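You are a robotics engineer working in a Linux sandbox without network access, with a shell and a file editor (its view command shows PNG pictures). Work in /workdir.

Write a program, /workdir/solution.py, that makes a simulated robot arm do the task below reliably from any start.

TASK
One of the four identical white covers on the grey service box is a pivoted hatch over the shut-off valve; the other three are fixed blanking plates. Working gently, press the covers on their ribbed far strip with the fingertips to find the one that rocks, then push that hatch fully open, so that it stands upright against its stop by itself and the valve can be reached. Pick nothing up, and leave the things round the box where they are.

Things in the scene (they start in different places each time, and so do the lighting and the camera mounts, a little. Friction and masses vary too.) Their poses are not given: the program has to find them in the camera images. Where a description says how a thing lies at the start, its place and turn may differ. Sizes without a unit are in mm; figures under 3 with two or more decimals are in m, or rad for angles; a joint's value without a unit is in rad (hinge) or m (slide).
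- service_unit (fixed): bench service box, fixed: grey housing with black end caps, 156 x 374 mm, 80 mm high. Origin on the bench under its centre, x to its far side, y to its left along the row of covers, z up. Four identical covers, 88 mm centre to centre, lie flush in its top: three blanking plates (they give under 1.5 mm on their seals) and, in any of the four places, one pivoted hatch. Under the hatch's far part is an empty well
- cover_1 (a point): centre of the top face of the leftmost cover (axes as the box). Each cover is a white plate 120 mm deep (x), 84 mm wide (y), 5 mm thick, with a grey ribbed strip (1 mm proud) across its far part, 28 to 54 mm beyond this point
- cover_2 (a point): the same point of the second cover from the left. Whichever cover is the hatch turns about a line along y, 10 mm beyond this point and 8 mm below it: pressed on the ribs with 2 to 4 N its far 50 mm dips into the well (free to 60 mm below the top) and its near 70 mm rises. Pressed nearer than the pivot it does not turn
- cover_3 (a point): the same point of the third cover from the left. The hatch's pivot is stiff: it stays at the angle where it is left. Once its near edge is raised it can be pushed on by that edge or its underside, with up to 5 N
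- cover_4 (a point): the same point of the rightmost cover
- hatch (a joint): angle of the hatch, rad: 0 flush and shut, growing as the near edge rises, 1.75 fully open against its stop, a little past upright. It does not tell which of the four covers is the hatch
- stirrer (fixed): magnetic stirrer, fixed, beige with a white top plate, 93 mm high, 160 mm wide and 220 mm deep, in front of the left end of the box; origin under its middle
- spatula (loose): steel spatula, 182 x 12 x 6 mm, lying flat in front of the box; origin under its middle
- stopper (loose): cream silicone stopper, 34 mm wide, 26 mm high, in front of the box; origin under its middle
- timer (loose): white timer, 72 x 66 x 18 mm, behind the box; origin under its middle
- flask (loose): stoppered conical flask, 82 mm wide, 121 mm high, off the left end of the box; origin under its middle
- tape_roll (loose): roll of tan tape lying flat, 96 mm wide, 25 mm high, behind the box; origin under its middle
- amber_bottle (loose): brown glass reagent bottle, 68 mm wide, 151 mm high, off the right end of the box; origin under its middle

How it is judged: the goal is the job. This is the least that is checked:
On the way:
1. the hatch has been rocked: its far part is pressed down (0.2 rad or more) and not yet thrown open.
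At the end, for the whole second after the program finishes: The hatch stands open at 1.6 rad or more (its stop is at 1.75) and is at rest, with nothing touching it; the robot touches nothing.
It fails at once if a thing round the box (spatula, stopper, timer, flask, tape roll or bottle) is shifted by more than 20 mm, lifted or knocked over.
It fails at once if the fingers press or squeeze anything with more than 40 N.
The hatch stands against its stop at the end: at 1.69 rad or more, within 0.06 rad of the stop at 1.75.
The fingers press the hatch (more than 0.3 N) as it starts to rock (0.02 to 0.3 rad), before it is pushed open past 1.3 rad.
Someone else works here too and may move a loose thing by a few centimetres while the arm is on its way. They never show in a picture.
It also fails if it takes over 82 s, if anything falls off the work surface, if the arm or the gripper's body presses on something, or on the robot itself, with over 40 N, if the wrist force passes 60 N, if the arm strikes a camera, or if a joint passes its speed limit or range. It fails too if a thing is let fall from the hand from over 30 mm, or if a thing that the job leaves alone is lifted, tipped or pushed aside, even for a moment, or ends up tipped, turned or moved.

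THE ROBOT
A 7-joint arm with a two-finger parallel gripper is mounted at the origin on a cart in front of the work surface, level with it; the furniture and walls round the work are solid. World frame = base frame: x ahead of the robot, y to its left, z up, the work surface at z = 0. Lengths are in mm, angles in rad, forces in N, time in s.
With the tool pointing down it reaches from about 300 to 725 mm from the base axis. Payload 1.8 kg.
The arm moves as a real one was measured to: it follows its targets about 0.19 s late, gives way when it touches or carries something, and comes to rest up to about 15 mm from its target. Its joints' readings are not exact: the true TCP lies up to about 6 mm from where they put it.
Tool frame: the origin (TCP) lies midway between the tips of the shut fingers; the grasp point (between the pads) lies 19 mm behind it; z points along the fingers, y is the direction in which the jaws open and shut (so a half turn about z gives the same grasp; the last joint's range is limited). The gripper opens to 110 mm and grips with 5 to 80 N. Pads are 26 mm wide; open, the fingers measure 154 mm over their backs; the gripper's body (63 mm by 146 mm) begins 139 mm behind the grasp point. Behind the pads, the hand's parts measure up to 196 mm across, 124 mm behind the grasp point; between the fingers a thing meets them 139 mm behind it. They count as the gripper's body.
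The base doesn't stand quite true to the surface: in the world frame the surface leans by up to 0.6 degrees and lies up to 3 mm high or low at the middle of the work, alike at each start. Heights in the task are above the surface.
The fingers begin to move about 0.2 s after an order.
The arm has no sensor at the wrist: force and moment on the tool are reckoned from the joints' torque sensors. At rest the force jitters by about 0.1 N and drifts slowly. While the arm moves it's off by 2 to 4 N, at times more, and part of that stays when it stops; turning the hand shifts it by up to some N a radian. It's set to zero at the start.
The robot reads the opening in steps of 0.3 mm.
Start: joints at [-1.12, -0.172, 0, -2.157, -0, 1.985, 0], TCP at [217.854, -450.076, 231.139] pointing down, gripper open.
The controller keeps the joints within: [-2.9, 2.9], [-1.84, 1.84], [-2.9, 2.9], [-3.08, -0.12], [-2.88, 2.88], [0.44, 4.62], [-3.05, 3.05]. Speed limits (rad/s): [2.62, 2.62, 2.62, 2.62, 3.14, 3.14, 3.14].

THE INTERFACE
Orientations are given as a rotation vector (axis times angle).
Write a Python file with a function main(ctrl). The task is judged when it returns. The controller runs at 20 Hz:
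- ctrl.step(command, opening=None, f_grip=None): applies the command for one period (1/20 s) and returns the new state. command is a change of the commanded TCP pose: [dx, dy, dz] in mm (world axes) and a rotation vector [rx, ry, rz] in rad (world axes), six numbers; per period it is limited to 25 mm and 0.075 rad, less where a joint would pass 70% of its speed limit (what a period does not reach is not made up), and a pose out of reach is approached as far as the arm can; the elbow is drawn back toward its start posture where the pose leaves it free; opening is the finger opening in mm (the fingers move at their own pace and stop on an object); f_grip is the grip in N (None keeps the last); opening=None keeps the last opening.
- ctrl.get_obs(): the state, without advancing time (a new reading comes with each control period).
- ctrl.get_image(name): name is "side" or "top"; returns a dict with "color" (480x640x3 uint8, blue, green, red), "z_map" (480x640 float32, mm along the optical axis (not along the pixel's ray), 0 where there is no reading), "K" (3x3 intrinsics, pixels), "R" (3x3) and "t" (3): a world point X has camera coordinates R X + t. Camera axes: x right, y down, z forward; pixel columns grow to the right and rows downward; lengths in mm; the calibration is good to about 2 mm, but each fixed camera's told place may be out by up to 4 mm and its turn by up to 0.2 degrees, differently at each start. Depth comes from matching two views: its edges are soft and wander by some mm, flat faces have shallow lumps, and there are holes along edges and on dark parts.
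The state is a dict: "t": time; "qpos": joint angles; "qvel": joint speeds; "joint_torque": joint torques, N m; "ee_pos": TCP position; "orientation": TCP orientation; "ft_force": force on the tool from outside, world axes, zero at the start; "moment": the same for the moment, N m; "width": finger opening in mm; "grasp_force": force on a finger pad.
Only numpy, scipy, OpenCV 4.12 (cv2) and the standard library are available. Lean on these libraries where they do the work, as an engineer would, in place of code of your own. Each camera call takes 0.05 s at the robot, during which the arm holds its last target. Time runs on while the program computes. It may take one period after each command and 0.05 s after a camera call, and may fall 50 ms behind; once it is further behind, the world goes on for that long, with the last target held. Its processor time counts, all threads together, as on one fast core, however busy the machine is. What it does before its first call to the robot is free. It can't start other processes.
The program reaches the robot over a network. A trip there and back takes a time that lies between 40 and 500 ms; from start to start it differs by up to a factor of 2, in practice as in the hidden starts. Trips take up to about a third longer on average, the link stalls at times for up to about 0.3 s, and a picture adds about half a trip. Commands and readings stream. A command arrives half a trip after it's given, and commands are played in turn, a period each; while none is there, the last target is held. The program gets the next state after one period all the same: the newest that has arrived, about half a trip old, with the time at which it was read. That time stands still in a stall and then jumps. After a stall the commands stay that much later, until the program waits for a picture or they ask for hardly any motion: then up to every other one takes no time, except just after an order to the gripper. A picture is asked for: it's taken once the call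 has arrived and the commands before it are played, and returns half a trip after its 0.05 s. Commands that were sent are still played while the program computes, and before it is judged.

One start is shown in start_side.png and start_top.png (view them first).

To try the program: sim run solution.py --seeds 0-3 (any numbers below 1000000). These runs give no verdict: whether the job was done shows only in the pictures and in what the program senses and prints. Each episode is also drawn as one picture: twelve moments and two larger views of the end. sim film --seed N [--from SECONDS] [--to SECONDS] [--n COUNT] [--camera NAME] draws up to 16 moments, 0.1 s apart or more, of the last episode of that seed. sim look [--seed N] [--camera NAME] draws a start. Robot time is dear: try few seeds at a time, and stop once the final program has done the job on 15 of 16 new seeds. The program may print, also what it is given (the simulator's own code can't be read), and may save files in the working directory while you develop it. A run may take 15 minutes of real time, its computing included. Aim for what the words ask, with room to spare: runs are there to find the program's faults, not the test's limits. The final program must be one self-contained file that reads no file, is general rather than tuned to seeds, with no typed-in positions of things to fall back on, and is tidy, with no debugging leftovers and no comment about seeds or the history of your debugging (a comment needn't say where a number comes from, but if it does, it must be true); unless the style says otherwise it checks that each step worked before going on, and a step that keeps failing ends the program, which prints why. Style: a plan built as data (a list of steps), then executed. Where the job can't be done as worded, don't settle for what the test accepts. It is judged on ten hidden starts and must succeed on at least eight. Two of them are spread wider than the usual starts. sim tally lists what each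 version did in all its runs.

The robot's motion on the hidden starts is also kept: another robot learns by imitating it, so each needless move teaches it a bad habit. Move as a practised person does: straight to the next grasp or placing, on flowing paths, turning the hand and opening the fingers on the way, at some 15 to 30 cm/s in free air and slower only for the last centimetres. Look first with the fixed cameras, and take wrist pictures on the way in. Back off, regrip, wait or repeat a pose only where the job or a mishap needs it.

View /workdir/start_side.png

View /workdir/start_top.png

```bash
cd /workdir; ls -la; sim --help; sim run --help; sim look --help; python3 -V; nproc
```

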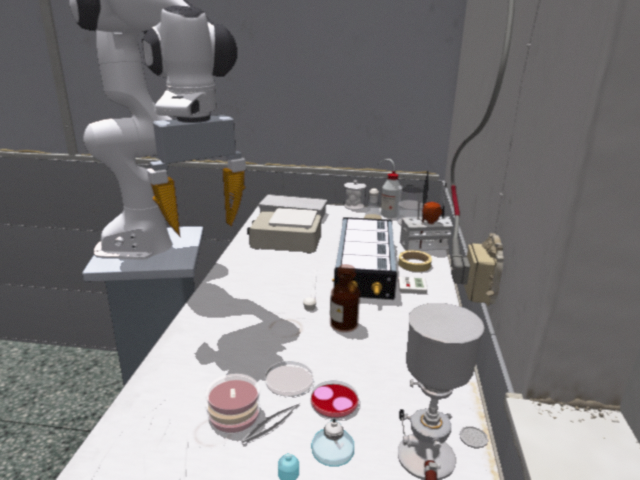

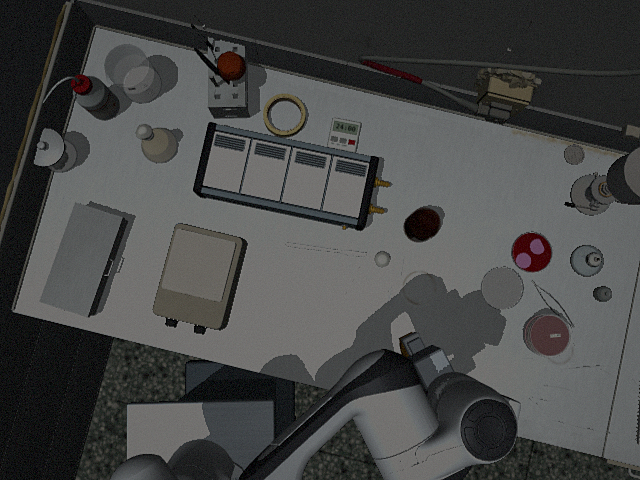

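```text
total 976
drwxr-xr-x  3 agent agent   4096 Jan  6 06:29 .
drwxr-xr-x 23 root  root    4096 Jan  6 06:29 ..
drwxr-xr-x  2 agent agent   4096 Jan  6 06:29 pics
-rw-r--r--  1 agent agent 411151 Jan  1  1970 start_side.png
-rw-r--r--  1 agent agent 572705 Jan  1  1970 start_top.png
usage: sim [-h] {run,look,film,tally} ...

positional arguments:
  {run,look,film,tally}

options:
  -h, --help            show this help message and exit
usage: sim run [-h] [--seeds SEEDS] [--film] program

positional arguments:
  program

options:
  -h, --help     show this help message and exit
  --seeds SEEDS
  --film
usage: sim look [-h] [--seed SEED] [--camera CAMERA]

options:
  -h, --help       show this help message and exit
  --seed SEED
  --camera CAMERA
Python 3.13.15
4
```

```bash
cd /workdir; mkdir -p data; cat > cap.py <<'E'
import numpy as np, pickle, time, os
def main(ctrl):
    o=ctrl.get_obs(); print(o)
    d={'obs':o}
    for n in ('top','side'):
        d[n]=ctrl.get_image(n); print(n,ctrl.get_obs()['t'])
    d['top2']=ctrl.get_image('top')
    k=len(os.listdir('/workdir/data'))
    pickle.dump(d,open('/workdir/data/c_%d.pkl'%int(abs(d['top']['t'][0]*1000)),'wb'))
    print(int(abs(d['top']['t'][0]*1000)), d['top']['K'],d['top']['R'],d['top']['t'])
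E
sim run cap.py --seeds 0-5; ls data pics; sim film --help; sim tally
```

```text
seed 0: ran (2.23 s, 0.17 s of it while the program computed)
  peaks (forces smoothed over 0.04 s; joint_speed as a share of its limit): {'wrist_N': 0.1, 'joint_speed': 0.0}
  printed:
    {'t': 0.0, 'qpos': array([-1.12000904e+00, -1.72912126e-01,  8.00584514e-05, -2.15614026e+00,
           -6.50491197e-08,  1.98556002e+00,  1.70083960e-05]), 'qvel': array([-8.19063972e-04, -3.98937298e-04, -3.79935794e-04, -5.92883229e-05,
            6.55232837e-04,  6.26621837e-04, -3.68541832e-04]), 'joint_torque': array([-7.04642810e-02, -2.64299610e+01, -1.87640451e-01,  2.49385089e+01,
            7.39060734e-01,  2.58642823e+00, -2.03679457e-02]), 'ee_pos': array([ 218.12569942, -450.56094147,  232.04852626]), 'orientation': array([ 2.66071391, -1.66803539,  0.00309073]), 'ft_force': array([0., 0., 0.]), 'moment': array([-0.00156379, -0.00101152, -0.00235219]), 'grasp_force': 0.0, 'width': 110.376}
    top 0.3667
    side 0.6167
    242727 [[621.979855     0.         322.41129313]
     [  0.         621.979855   238.30264226]
     [  0.           0.           1.        ]] [[ 0.00409843 -0.99998649 -0.00319734]
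     [-0.99676292 -0.00382845 -0.08030584]
     [ 0.08029251  0.00351612 -0.99676514]] [-242.72761844  491.79121581 1352.02778877]
seed 1: ran (2.06 s, 0.23 s of it while the program computed)
  peaks (forces smoothed over 0.04 s; joint_speed as a share of its limit): {'wrist_N': 0.1, 'joint_speed': 0.0}
  printed:
    {'t': 0.0, 'qpos': array([-1.11999818e+00, -1.72902176e-01,  6.49169395e-05, -2.15615107e+00,
            3.00201327e-06,  1.98558874e+00, -4.45191037e-06]), 'qvel': array([-7.04111313e-04, -1.06998702e-04,  1.11984491e-03,  6.20765970e-04,
            7.53908974e-04,  2.99277922e-05, -1.43328620e-04]), 'joint_torque': array([-6.52648024e-02, -2.63912719e+01, -1.69041210e-01,  2.49845639e+01,
            7.73524457e-01,  2.60128754e+00, -2.09737123e-02]), 'ee_pos': array([ 218.12679976, -450.56527894,  232.04097674]), 'orientation': array([ 2.66072766, -1.66801405,  0.00310581]), 'ft_force': array([0., 0., 0.]), 'moment': array([ 0.00232116, -0.00531071,  0.00157123]), 'grasp_force': 0.0, 'width': 110.376}
    top 0.3667
    side 0.5417
    252012 [[621.979855     0.         322.41129313]
     [  0.         621.979855   238.30264226]
     [  0.           0.           1.        ]] [[-0.01935846 -0.99981099  0.0017966 ]
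     [-0.99826816  0.01922869 -0.05559626]
     [ 0.0555512  -0.00286975 -0.99845172]] [-252.01251193  466.07025432 1359.15536051]
seed 2: ran (2.18 s, 0.12 s of it while the program computed)
  peaks (forces smoothed over 0.04 s; joint_speed as a share of its limit): {'wrist_N': 0.1, 'joint_speed': 0.0}
  printed:
    {'t': 0.0, 'qpos': array([-1.11998357e+00, -1.72901804e-01,  7.18999350e-05, -2.15614128e+00,
           -8.81050163e-06,  1.98559745e+00,  2.78385058e-06]), 'qvel': array([ 0.00045707,  0.00020665,  0.00074219, -0.00063238,  0.00065687,
           -0.00037118, -0.00038632]), 'joint_torque': array([ -0.07116225, -26.42678411,  -0.22686507,  24.93808692,
             0.74966001,   2.589054  ,  -0.06221628]), 'ee_pos': array([ 218.13648751, -450.56855648,  232.04620404]), 'orientation': array([ 2.66072674, -1.66797825,  0.00311992]), 'ft_force': array([0., 0., 0.]), 'moment': array([ 0.00058458,  0.00304978, -0.00166102]), 'grasp_force': 0.0, 'width': 110.376}
    top 0.3083
    side 0.5667
    239313 [[621.979855     0.         322.41129313]
     [  0.         621.979855   238.30264226]
     [  0.           0.           1.        ]] [[-0.02907933 -0.99953093 -0.0096079 ]
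     [-0.99664587  0.02972829 -0.07624463]
     [ 0.07649449  0.00735853 -0.99704285]] [-239.31331716  483.54872243 1379.5504958 ]
seed 3: ran (2.07 s, 0.16 s of it while the program computed)
  peaks (forces smoothed over 0.04 s; joint_speed as a share of its limit): {'wrist_N': 0.1, 'joint_speed': 0.0}
  printed:
    {'t': 0.0, 'qpos': array([-1.11999410e+00, -1.72903758e-01,  6.10556982e-05, -2.15614251e+00,
            1.76148280e-05,  1.98558301e+00,  6.20747575e-06]), 'qvel': array([ 4.67346474e-05,  3.61791657e-04,  1.15966517e-04, -4.49350913e-04,
            2.76017775e-04, -1.04507173e-03, -4.88837859e-04]), 'joint_torque': array([-3.18827674e-02, -2.64102625e+01, -2.06665936e-01,  2.49027540e+01,
            7.48654170e-01,  2.61151010e+00, -1.28991403e-02]), 'ee_pos': array([ 218.13150508, -450.56502203,  232.04531575]), 'orientation': array([ 2.66072219, -1.66804074,  0.00312343]), 'ft_force': array([0., 0., 0.]), 'moment': array([-0.00154483, -0.0021476 , -0.00328405]), 'grasp_force': 0.0, 'width': 110.376}
    top 0.3083
    side 0.5167
    246076 [[621.979855     0.         322.41129313]
     [  0.         621.979855   238.30264226]
     [  0.           0.           1.        ]] [[-0.01258978 -0.99987596 -0.00946372]
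     [-0.99791194  0.01316355 -0.06323348]
     [ 0.06335022  0.00864787 -0.99795389]] [-246.07620823  476.45604457 1380.37816304]
seed 4: ran (1.94 s)
  peaks (forces smoothed over 0.04 s; joint_speed as a share of its limit): {'wrist_N': 0.1, 'joint_speed': 0.0}
  printed:
    {'t': 0.0, 'qpos': array([-1.11999562e+00, -1.72901719e-01,  6.88340102e-05, -2.15613380e+00,
            5.26684761e-06,  1.98558227e+00, -1.73535451e-05]), 'qvel': array([-2.60247621e-04, -4.22457196e-04, -8.97925461e-05,  1.26107773e-04,
            5.77510941e-04, -7.24235172e-04, -4.90876047e-04]), 'joint_torque': array([ -0.05727801, -26.45809535,  -0.22080417,  24.94518204,
             0.73105404,   2.63998736,  -0.0715887 ]), 'ee_pos': array([ 218.13241593, -450.56819072,  232.04835308]), 'orientation': array([ 2.66073935, -1.66798726,  0.00312074]), 'ft_force': array([0., 0., 0.]), 'moment': array([ 0.00609986, -0.00438117,  0.00655055]), 'grasp_force': 0.0, 'width': 110.376}
    top 0.1583
    side 0.375
    247881 [[621.979855     0.         322.41129313]
     [  0.         621.979855   238.30264226]
     [  0.           0.           1.        ]] [[-0.03157457 -0.99950064  0.00123319]
     [-0.99610667  0.0313657  -0.08238748]
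     [ 0.08230766 -0.00382974 -0.99659961]] [-247.88182966  507.02816399 1343.36680614]
seed 5: ran (2.1 s, 0.15 s of it while the program computed)
  peaks (forces smoothed over 0.04 s; joint_speed as a share of its limit): {'wrist_N': 0.1, 'joint_speed': 0.0}
  printed:
    {'t': 0.0, 'qpos': array([-1.11999328e+00, -1.72913231e-01,  6.60108697e-05, -2.15615907e+00,
            7.32937031e-06,  1.98556863e+00, -2.06419883e-05]), 'qvel': array([-4.18534976e-04, -7.70195868e-04,  5.10144772e-04, -7.15426840e-05,
            6.22520529e-04, -1.55822056e-03, -9.46646276e-04]), 'joint_torque': array([-4.11408965e-02, -2.64674923e+01, -1.85345038e-01,  2.48849457e+01,
            7.24072505e-01,  2.57944563e+00, -4.57952583e-03]), 'ee_pos': array([ 218.12653119, -450.55508569,  232.04093777]), 'orientation': array([ 2.66075509, -1.66799338,  0.00308629]), 'ft_force': array([0., 0., 0.]), 'moment': array([-0.00051551,  0.00137985,  0.00221192]), 'grasp_force': 0.0, 'width': 110.376}
    top 0.3167
    side 0.5333
    247429 [[621.979855     0.         322.41129313]
     [  0.         621.979855   238.30264226]
     [  0.           0.           1.        ]] [[-0.01850099 -0.99982487 -0.00281675]
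     [-0.99595974  0.01867693 -0.08783712]
     [ 0.08787434  0.00118029 -0.99613087]] [-247.42965518  487.73670087 1373.50873034]
6 run
data:
c_239313.pkl
c_242727.pkl
c_246076.pkl
c_247429.pkl
c_247881.pkl
c_252012.pkl

pics:
usage: sim film [-h] [--seed SEED] [--from START] [--to STOP] [--n N]
                [--camera CAMERA]

options:
  -h, --help       show this help message and exit
  --seed SEED
  --from START
  --to STOP
  --n N
  --camera CAMERA
version 1, cap.py: 6 runs, on seeds 0-5; peak wrist force 0 N, highest fall 0 mm, largest shift of a thing to be left alone 0 mm
The program as it stands hasn't run.
```

```bash
cd /workdir; cat > v.py <<'E'
import pickle,glob,numpy as np,cv2
def cloud(im):
    z=im['z_map'];v,u=np.mgrid[:480,:640];K=im['K']
    P=np.stack([(u-K[0,2])/K[0,0]*z,(v-K[1,2])/K[1,1]*z,z],-1)
    return (P-im['t'])@im['R']
def ortho(im,h,s=1.):
    x,y=np.meshgrid(np.arange(850,350,-s),np.arange(400,-300,-s),indexing='ij')
    P=np.stack([x,y,0*x+h],-1)@im['R'].T+im['t'];p=P@im['K'].T
    m=(p[...,:2]/p[...,2:]).astype(np.float32)
    H=cloud(im)[...,2].astype(np.float32);H[im['z_map']==0]=-50
    return cv2.remap(im['color'],m[...,0],m[...,1],cv2.INTER_CUBIC),cv2.remap(H,m[...,0],m[...,1],cv2.INTER_NEAREST)
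if __name__=='__main__':
  rows=[]
  for f in sorted(glob.glob('data/c_*')):
    d=pickle.load(open(f,'rb'));c,H=ortho(d['top'],80)
    rows.append(np.hstack([c,cv2.applyColorMap(np.clip((H+20)*1.8,0,255).astype(np.uint8),cv2.COLORMAP_JET)]))
    print(f,-d['side']['R'].T@d['side']['t'],-d['top']['R'].T@d['top']['t'],d['side']['K'][0,0])
  cv2.imwrite('a.png',np.vstack(rows[:3]));cv2.imwrite('b.png',np.vstack(rows[3:]))
E
python3 v.py
```

View /workdir/a.png

View /workdir/b.png

```text
data/c_239313.pkl [  346.40915299 -1451.48558283   633.23252496] [ 369.43974784 -263.72759981 1410.03965441] 500.8181326360161
data/c_242727.pkl [  324.33078422 -1450.3119654    615.57519108] [ 382.63633966 -245.5954286  1386.37179549] 500.8181326360161
data/c_246076.pkl [  324.01013914 -1454.81713348   629.59610235] [ 384.91587873 -264.25486302 1405.35293409] 500.8181326360161
data/c_247429.pkl [  353.92480458 -1455.14889362   623.2401054 ] [ 360.49224798 -258.11688904 1410.33888364] 500.8181326360161
data/c_247881.pkl [  331.0014918  -1443.27085446   639.06935056] [ 386.65799677 -258.51659946 1380.87729278] 500.8181326360161
data/c_252012.pkl [  341.8911852  -1445.22726042   638.53721715] [ 384.88180383 -257.02636327 1383.4155297 ] 500.8181326360161
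```

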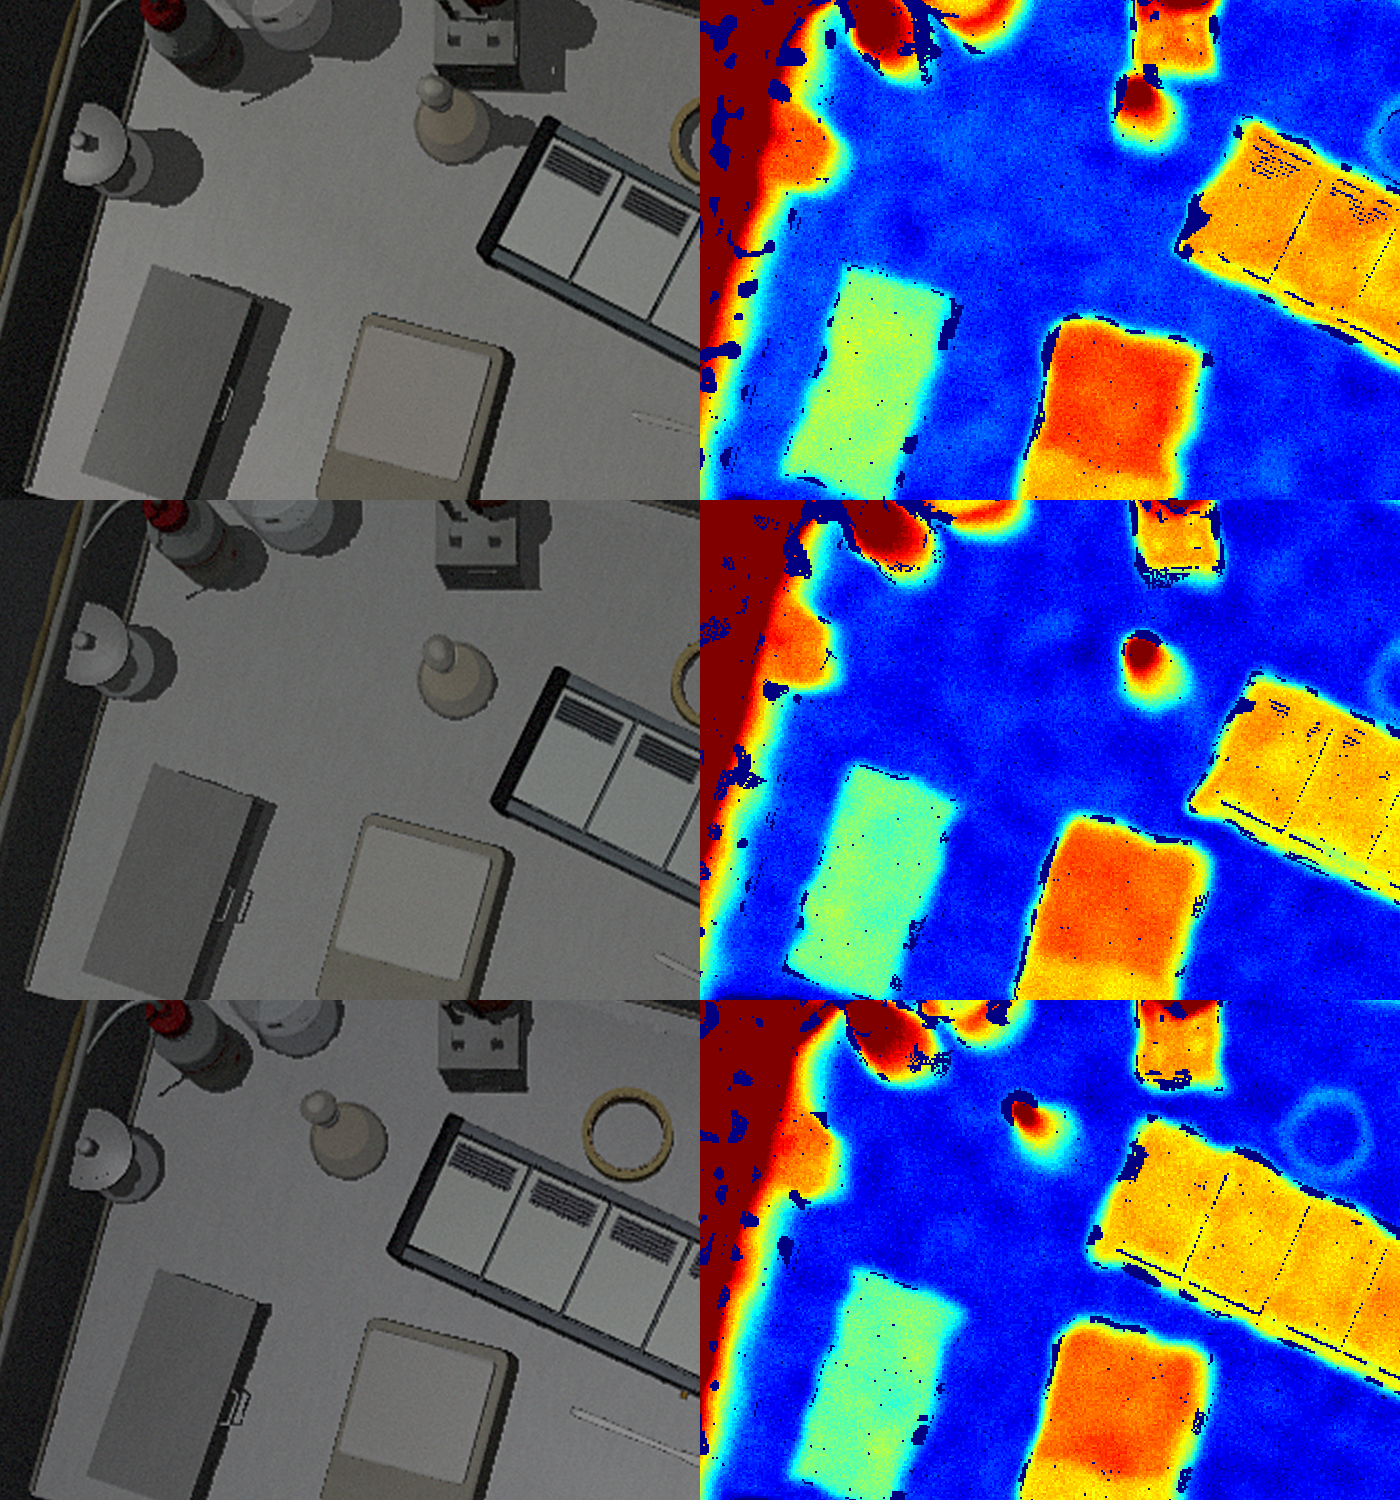

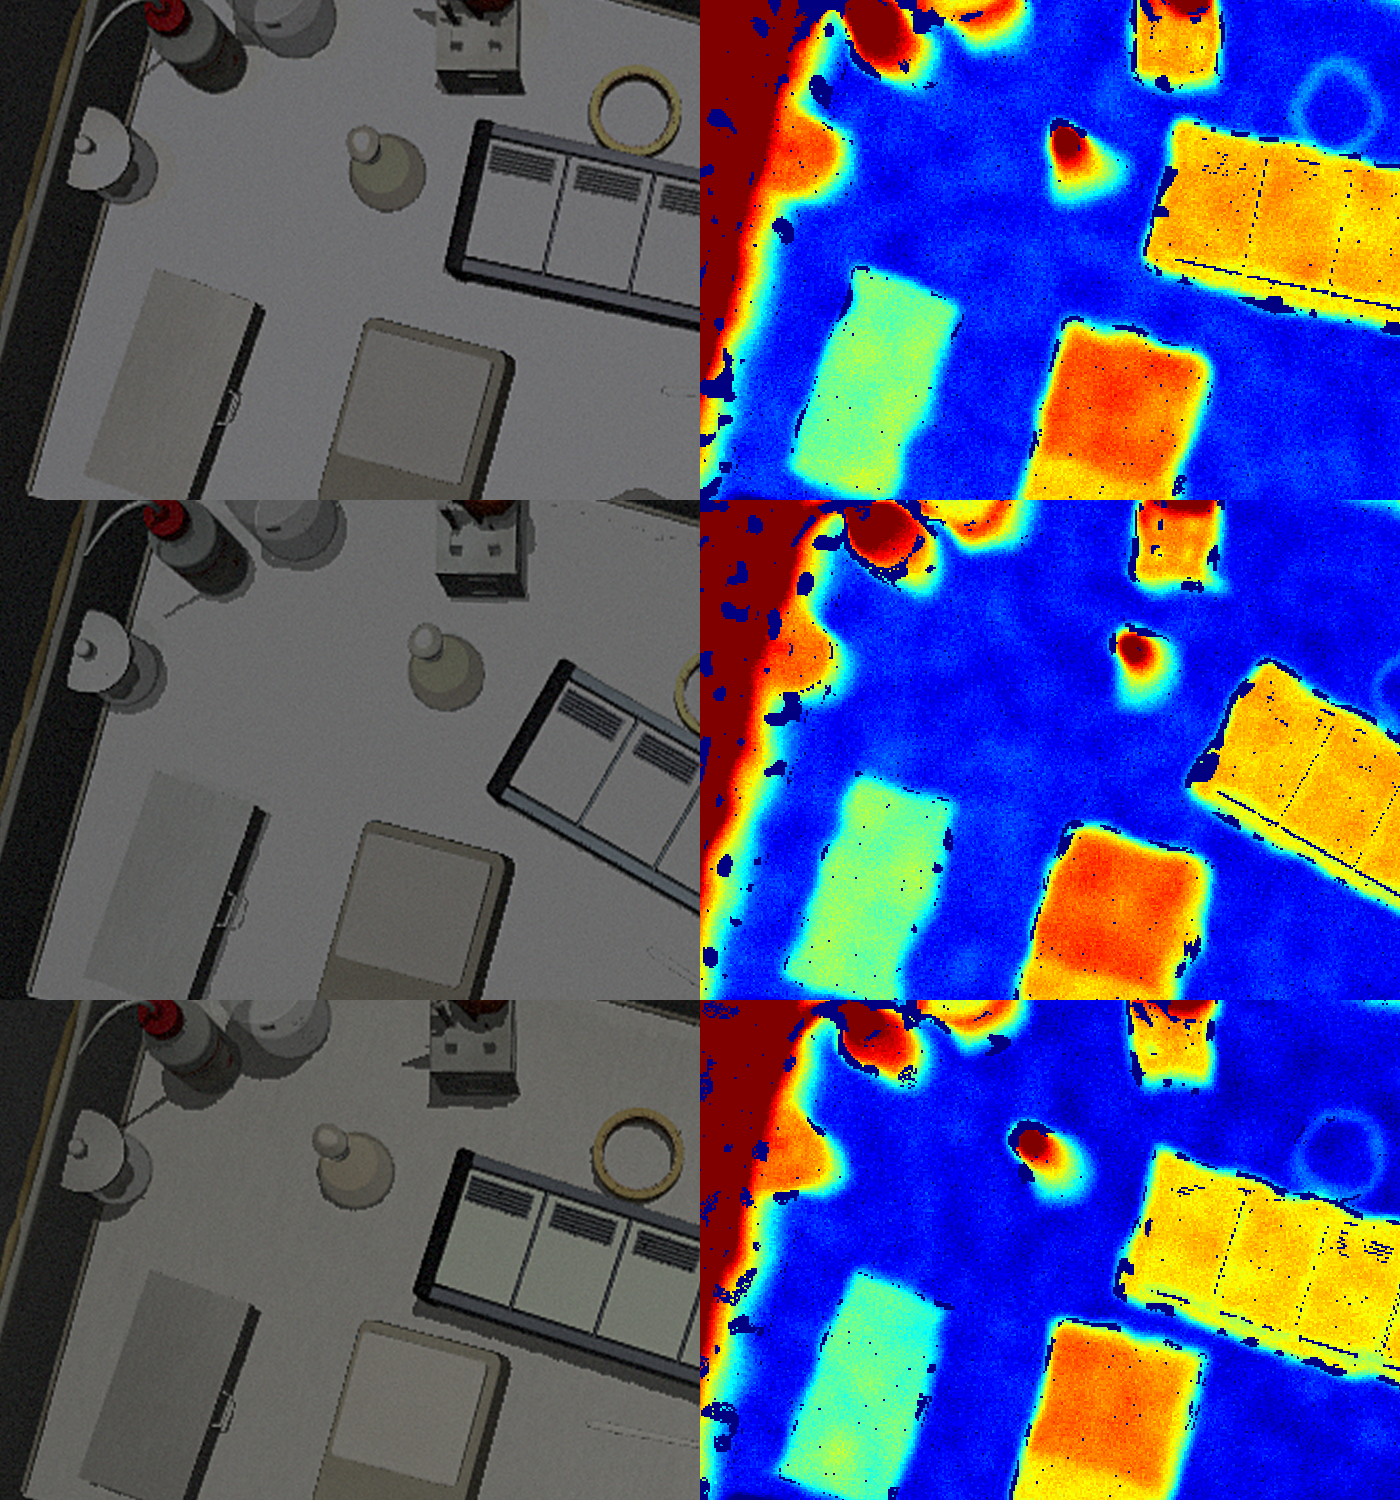

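```bash
cd /workdir; cat > v2.py <<'E'
from v import *
rows=[];S=[]
for f in sorted(glob.glob('data/c_*')):
    d=pickle.load(open(f,'rb'));im=d['top']
    x,y=np.meshgrid(np.arange(800,350,-1.),np.arange(50,-650,-1.),indexing='ij')
    P=np.stack([x,y,0*x+80],-1)@im['R'].T+im['t'];p=P@im['K'].T
    m=(p[...,:2]/p[...,2:]).astype(np.float32)
    rows.append(cv2.convertScaleAbs(cv2.remap(im['color'],m[...,0],m[...,1],cv2.INTER_CUBIC),alpha=1.7))
    S.append(cv2.resize(d['side']['color'][150:350,220:500],None,fx=2.5,fy=2.5,interpolation=cv2.INTER_CUBIC))
g=lambda r:np.vstack([np.hstack(r[i:i+2]) for i in (0,2,4)])
cv2.imwrite('a.png',g(rows));cv2.imwrite('b.png',g(S))
E
python3 v2.py; sim look --seed 0 --camera foo
```

View /workdir/a.png

View /workdir/b.png

```text
refused: cameras: side, top
```

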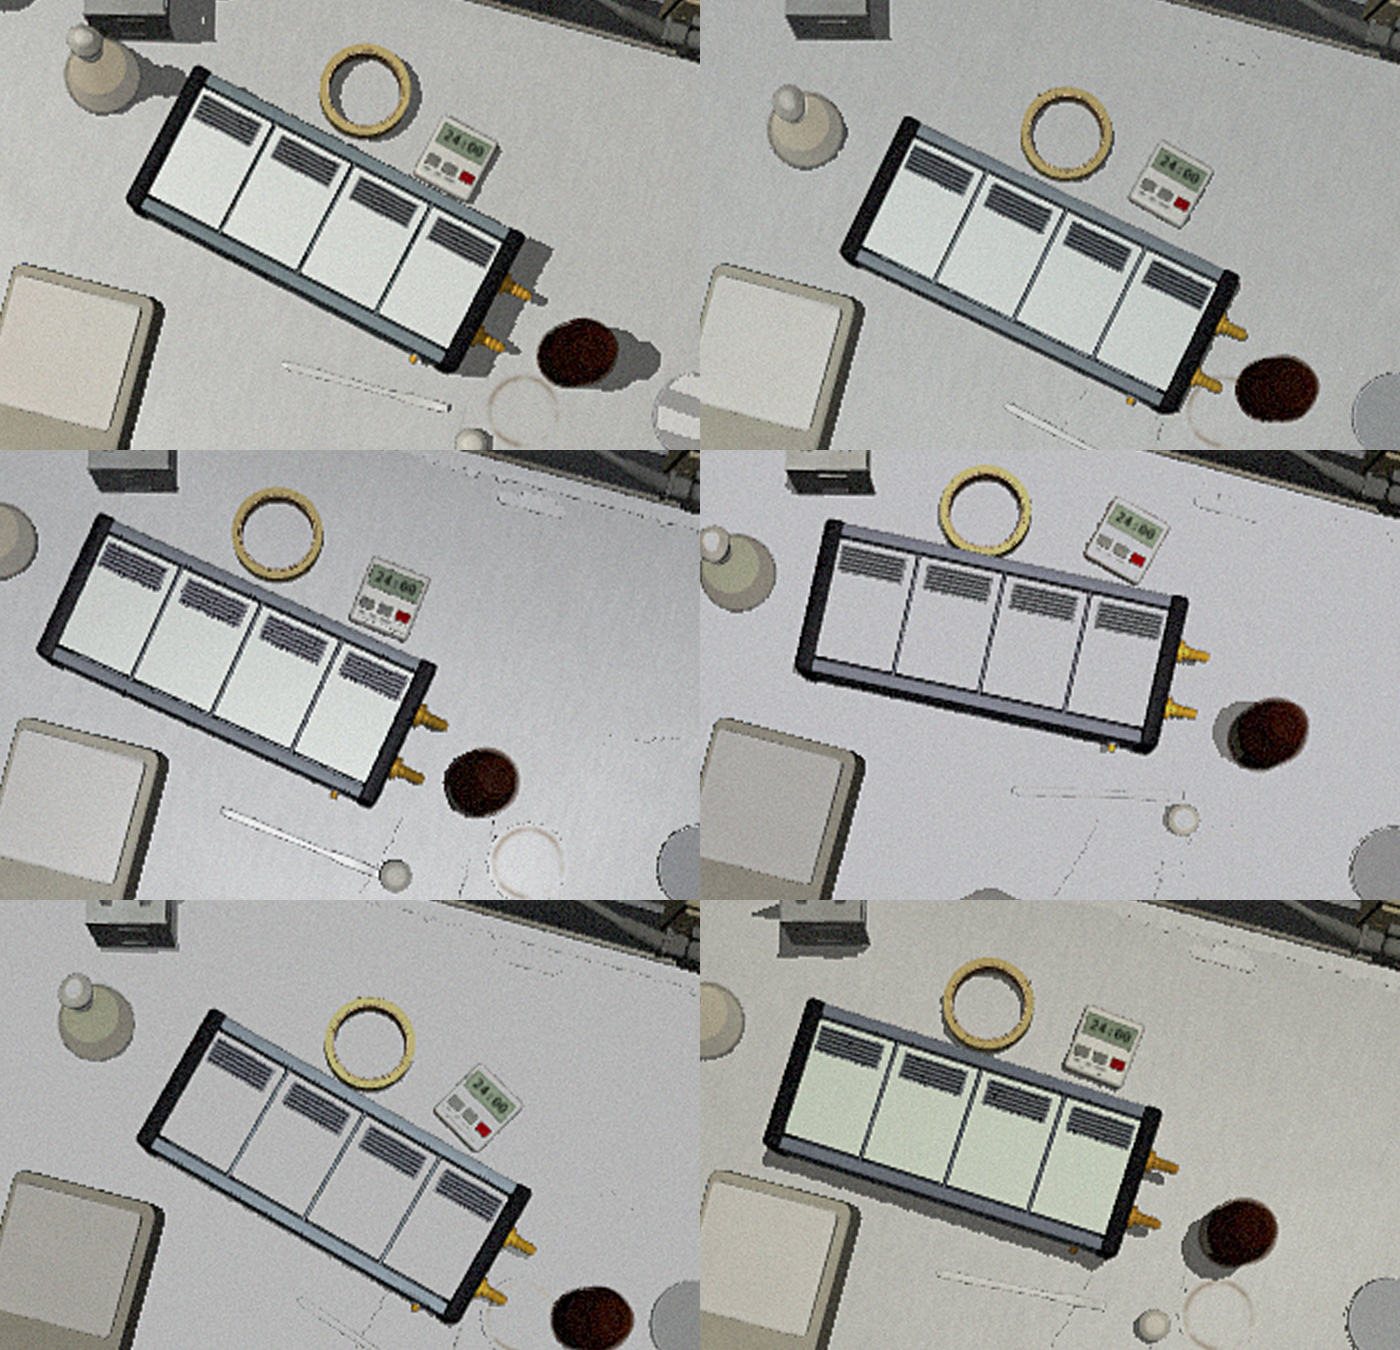

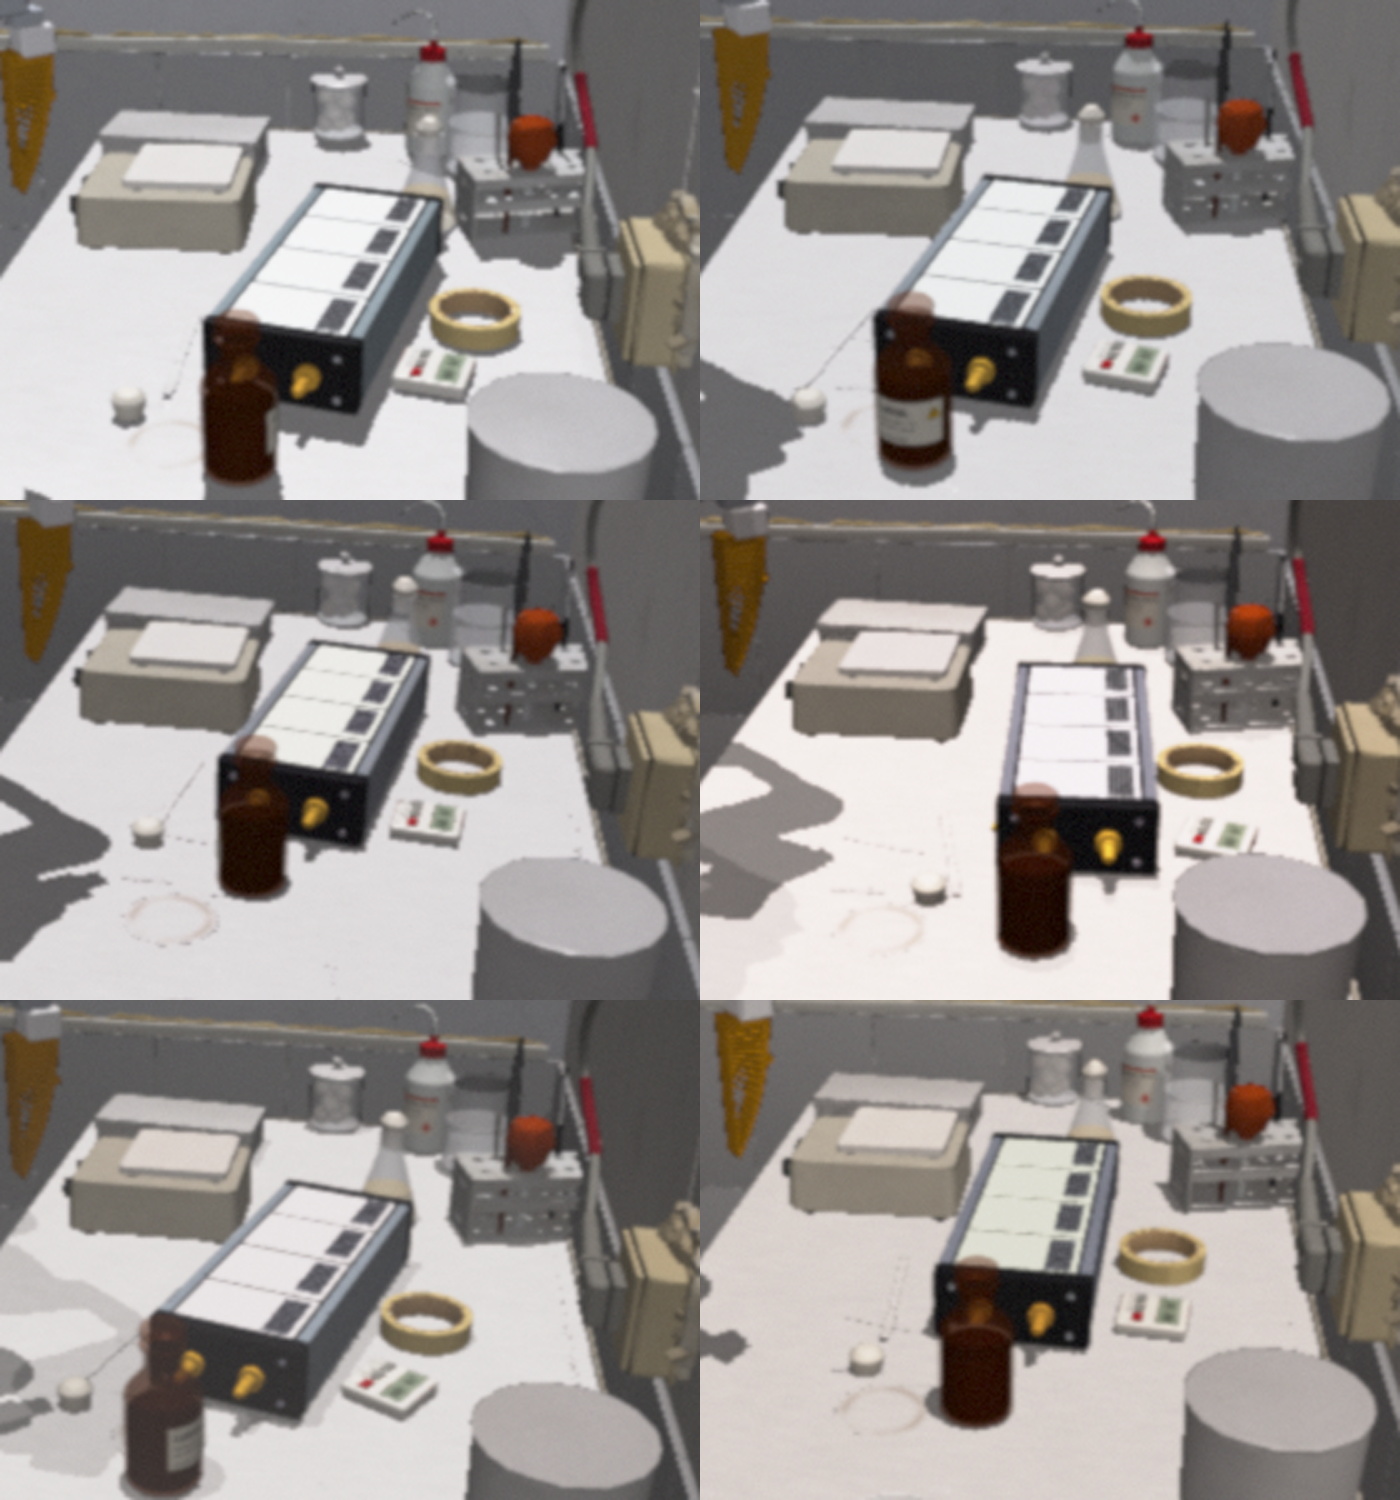

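```bash
cd /workdir; cat > per.py <<'E'
import numpy as np, cv2
from scipy.spatial.transform import Rotation as Rot
cv2.setNumThreads(1)
def grid(origin,yaw,half,step):
    a=np.arange(-half[0],half[0]+step/2,step);b=np.arange(-half[1],half[1]+step/2,step)
    x,y=np.meshgrid(a,b,indexing='ij')
    return x,y
def rectify(im,origin,yaw,half,step):
    c,s=np.cos(yaw),np.sin(yaw)
    ex,ey=np.array([c,s,0]),np.array([-s,c,0])
    corner=origin-half[0]*ex-half[1]*ey
    H=im['K']@np.column_stack([im['R']@ey*step,im['R']@ex*step,im['R']@corner+im['t']])
    g=cv2.cvtColor(im['color'],cv2.COLOR_BGR2GRAY).astype(np.float32)
    return cv2.warpPerspective(g,H,(int(2*half[1]/step)+1,int(2*half[0]/step)+1),flags=cv2.INTER_LINEAR|cv2.WARP_INVERSE_MAP)
def template(half):
    x,y=np.mgrid[-half[0]:half[0]+1,-half[1]:half[1]+1].astype(float)
    v=np.abs(y%88-44)
    T=np.full(x.shape,.45,np.float32)
    T[(abs(x)<=62)|(abs(y)>176)]=.1
    T[(abs(x)<=60)&(v<=42)&(abs(y)<176)]=1
    T[(x>=28)&(x<=54)&(v<=34)&(abs(y)<176)]=.4
    return cv2.GaussianBlur(T,(0,0),1.5)
HALF=(72,184)
def refine(im,o,yaw):
    T=template(HALF);m=24
    I=rectify(im,o,yaw,(HALF[0]+m,HALF[1]+m),1)
    W=np.float32([[1,0,m],[0,1,m]])
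    cc,W=cv2.findTransformECC(T,I,W,cv2.MOTION_EUCLIDEAN,(3,30,1e-4),None,5)
    d=W@[HALF[1],HALF[0],1]-[HALF[1]+m,HALF[0]+m]
    return o+Rot.from_euler('z',yaw).apply([d[1],d[0],0]),yaw-np.arctan2(W[1,0],W[0,0]),cc
def coarse(im):
    T=cv2.GaussianBlur(template(HALF),(0,0),3)[::8,::8];best=(-1,)
    o=np.array([520.,-100,80])
    for yaw in np.radians(np.arange(-75,76,5)):
        I=cv2.resize(rectify(im,o,yaw,(560,640),4)[:-1,:-1],None,fx=.5,fy=.5,interpolation=cv2.INTER_AREA)
        _,s,_,(u,v)=cv2.minMaxLoc(cv2.matchTemplate(I,T,cv2.TM_CCOEFF_NORMED))
        if s>best[0]: best=(s,o+Rot.from_euler('z',yaw).apply([v*8+2+HALF[0]-560,u*8+2+HALF[1]-640,0]),yaw)
    return best
if __name__=='__main__':
  import glob,pickle,time
  from v import cloud
  np.set_printoptions(precision=2,suppress=True);out=[]
  for f in sorted(glob.glob('data/c_*')):
    d=pickle.load(open(f,'rb'));t=time.time();s,o,y=coarse(d['top']);t1=time.time()
    o2,y2,cc=refine(d['top'],o,y);t2=time.time()
    o3,y3,c3=refine(d['side'],o2,y2)
    hs=[]
    for n in('top','side'):
        P=Rot.from_euler('z',-y2).apply(cloud(d[n]).reshape(-1,3)-o2);hs.append(np.median(P[(abs(P[:,0])<50)&(abs(P[:,1])<160)&(abs(P[:,2])<20),2]))
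    print(f,round(s,2),o,np.degrees(y).round(1),o2,np.degrees(y2).round(1),round(cc,2),'side',Rot.from_euler('z',-y2).apply(o3-o2),np.degrees(y3).round(1),round(c3,2),np.array(hs),round(t1-t,3),round(t2-t1,3))
    out.append(np.hstack([rectify(d['top'],o2,y2,HALF,1)*1.7,rectify(d['side'],o3,y3,HALF,1),template(HALF)*220]))
  cv2.imwrite('a.png',np.vstack(out))
  cv2.imwrite('b.png',cv2.resize(d['side']['color'][100:260,130:270],None,fx=6,fy=6,interpolation=cv2.INTER_CUBIC))
E
python3 per.py
cat > fk.py <<'E'
import numpy as np
from scipy.spatial.transform import Rotation as Rot
DH=[(0,333,0),(0,0,-1),(0,316,1),(82.5,0,1),(-82.5,384,-1),(0,0,1),(88,0,1)]
def fk(q,L=0):
    T=np.eye(4)
    for (a,d,al),t in zip(DH,q):
        A=np.eye(4);A[:3,:3]=Rot.from_euler('x',al*np.pi/2).as_matrix();A[0,3]=a
        B=np.eye(4);B[:3,:3]=Rot.from_euler('z',t).as_matrix();B[2,3]=d
        T=T@A@B
    return T[:3,3]+T[:3,2]*L,T[:3,:3]
if __name__=='__main__':
    p,R=fk([-1.12,-.172,0,-2.157,0,1.985,0]);print(p,p[2]-231.139,Rot.from_matrix(R).as_rotvec())
    L=p[2]-231.139
    from scipy.optimize import least_squares
    for tilt in (0,.2,.3):
      for r in (700,740,780,820):
        s=least_squares(lambda v:np.r_[(fk([0,v[0],0,v[1],0,v[2],0],L)[0]-[r,0,110])[[0,2]],300*(fk([0,v[0],0,v[1],0,v[2],0])[1][0,2]-np.sin(tilt))],[.5,-1.5,2]);print(tilt,r,s.x.round(2),round(s.cost,2))
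E
python3 fk.py
```

View /workdir/a.png

View /workdir/b.png

```text
data/c_239313.pkl 0.86 [ 581.19 -276.39   80.  ] -25.0 [ 582.55 -274.88   80.  ] -27.4 0.9 side [-4.82  5.05  0.  ] -26.9 0.9 [0.12 3.06] 0.073 0.078
data/c_242727.pkl 0.87 [ 538.66 -291.86   80.  ] -25.0 [ 535.71 -289.28   80.  ] -25.7 0.89 side [-2.02 -2.81  0.  ] -25.3 0.85 [-2.85 -0.82] 0.07 0.065
data/c_246076.pkl 0.9 [ 589.38 -183.11   80.  ] -25.0 [ 591.59 -185.7    80.  ] -24.5 0.9 side [ 3.76 -4.68  0.  ] -24.4 0.81 [-2.48 -4.48] 0.065 0.065
data/c_247429.pkl 0.8 [ 617.1 -239.9   80. ] -15.0 [ 617.51 -241.27   80.  ] -12.5 0.86 side [-0.9   7.03  0.  ] -12.2 0.89 [-1.52 -1.61] 0.067 0.087
data/c_247881.pkl 0.83 [ 536.8 -282.9   80. ] -30.0 [ 534.63 -283.6    80.  ] -29.8 0.81 side [ 5.06 -2.16  0.  ] -29.3 0.89 [-2.41 -1.74] 0.062 0.055
data/c_252012.pkl 0.85 [ 575.16 -211.6    80.  ] -20.0 [ 573.58 -212.14   80.  ] -17.7 0.9 side [ 8.48 -7.4   0.  ] -17.8 0.87 [-6.45 -2.44] 0.067 0.078
[ 217.81035341 -449.98644562  579.43588714] 348.2968871396878 [ 2.66173043e+00 -1.66877066e+00 -2.81700458e-16]
0 700 [ 0.54 -1.51  2.05] 0.0
0 740 [ 0.69 -1.26  1.95] 0.0
0 780 [ 0.9  -0.89  1.8 ] 0.0
0 820 [ 1.15 -0.47  1.65] 112.06
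0.2 700 [ 0.36 -1.86  2.42] 0.0
0.2 740 [ 0.48 -1.68  2.35] 0.0
0.2 780 [ 0.61 -1.46  2.27] 0.0
0.2 820 [ 0.76 -1.2   2.16] 0.0
0.3 700 [ 0.3 -2.   2.6] 0.0
0.3 740 [ 0.41 -1.83  2.54] 0.0
0.3 780 [ 0.52 -1.65  2.47] 0.0
0.3 820 [ 0.66 -1.43  2.38] 0.0
[ WARN:0@5.680] global loadsave.cpp:1063 imwrite_ Unsupported depth image for selected encoder is fallbacked to CV_8U.
```

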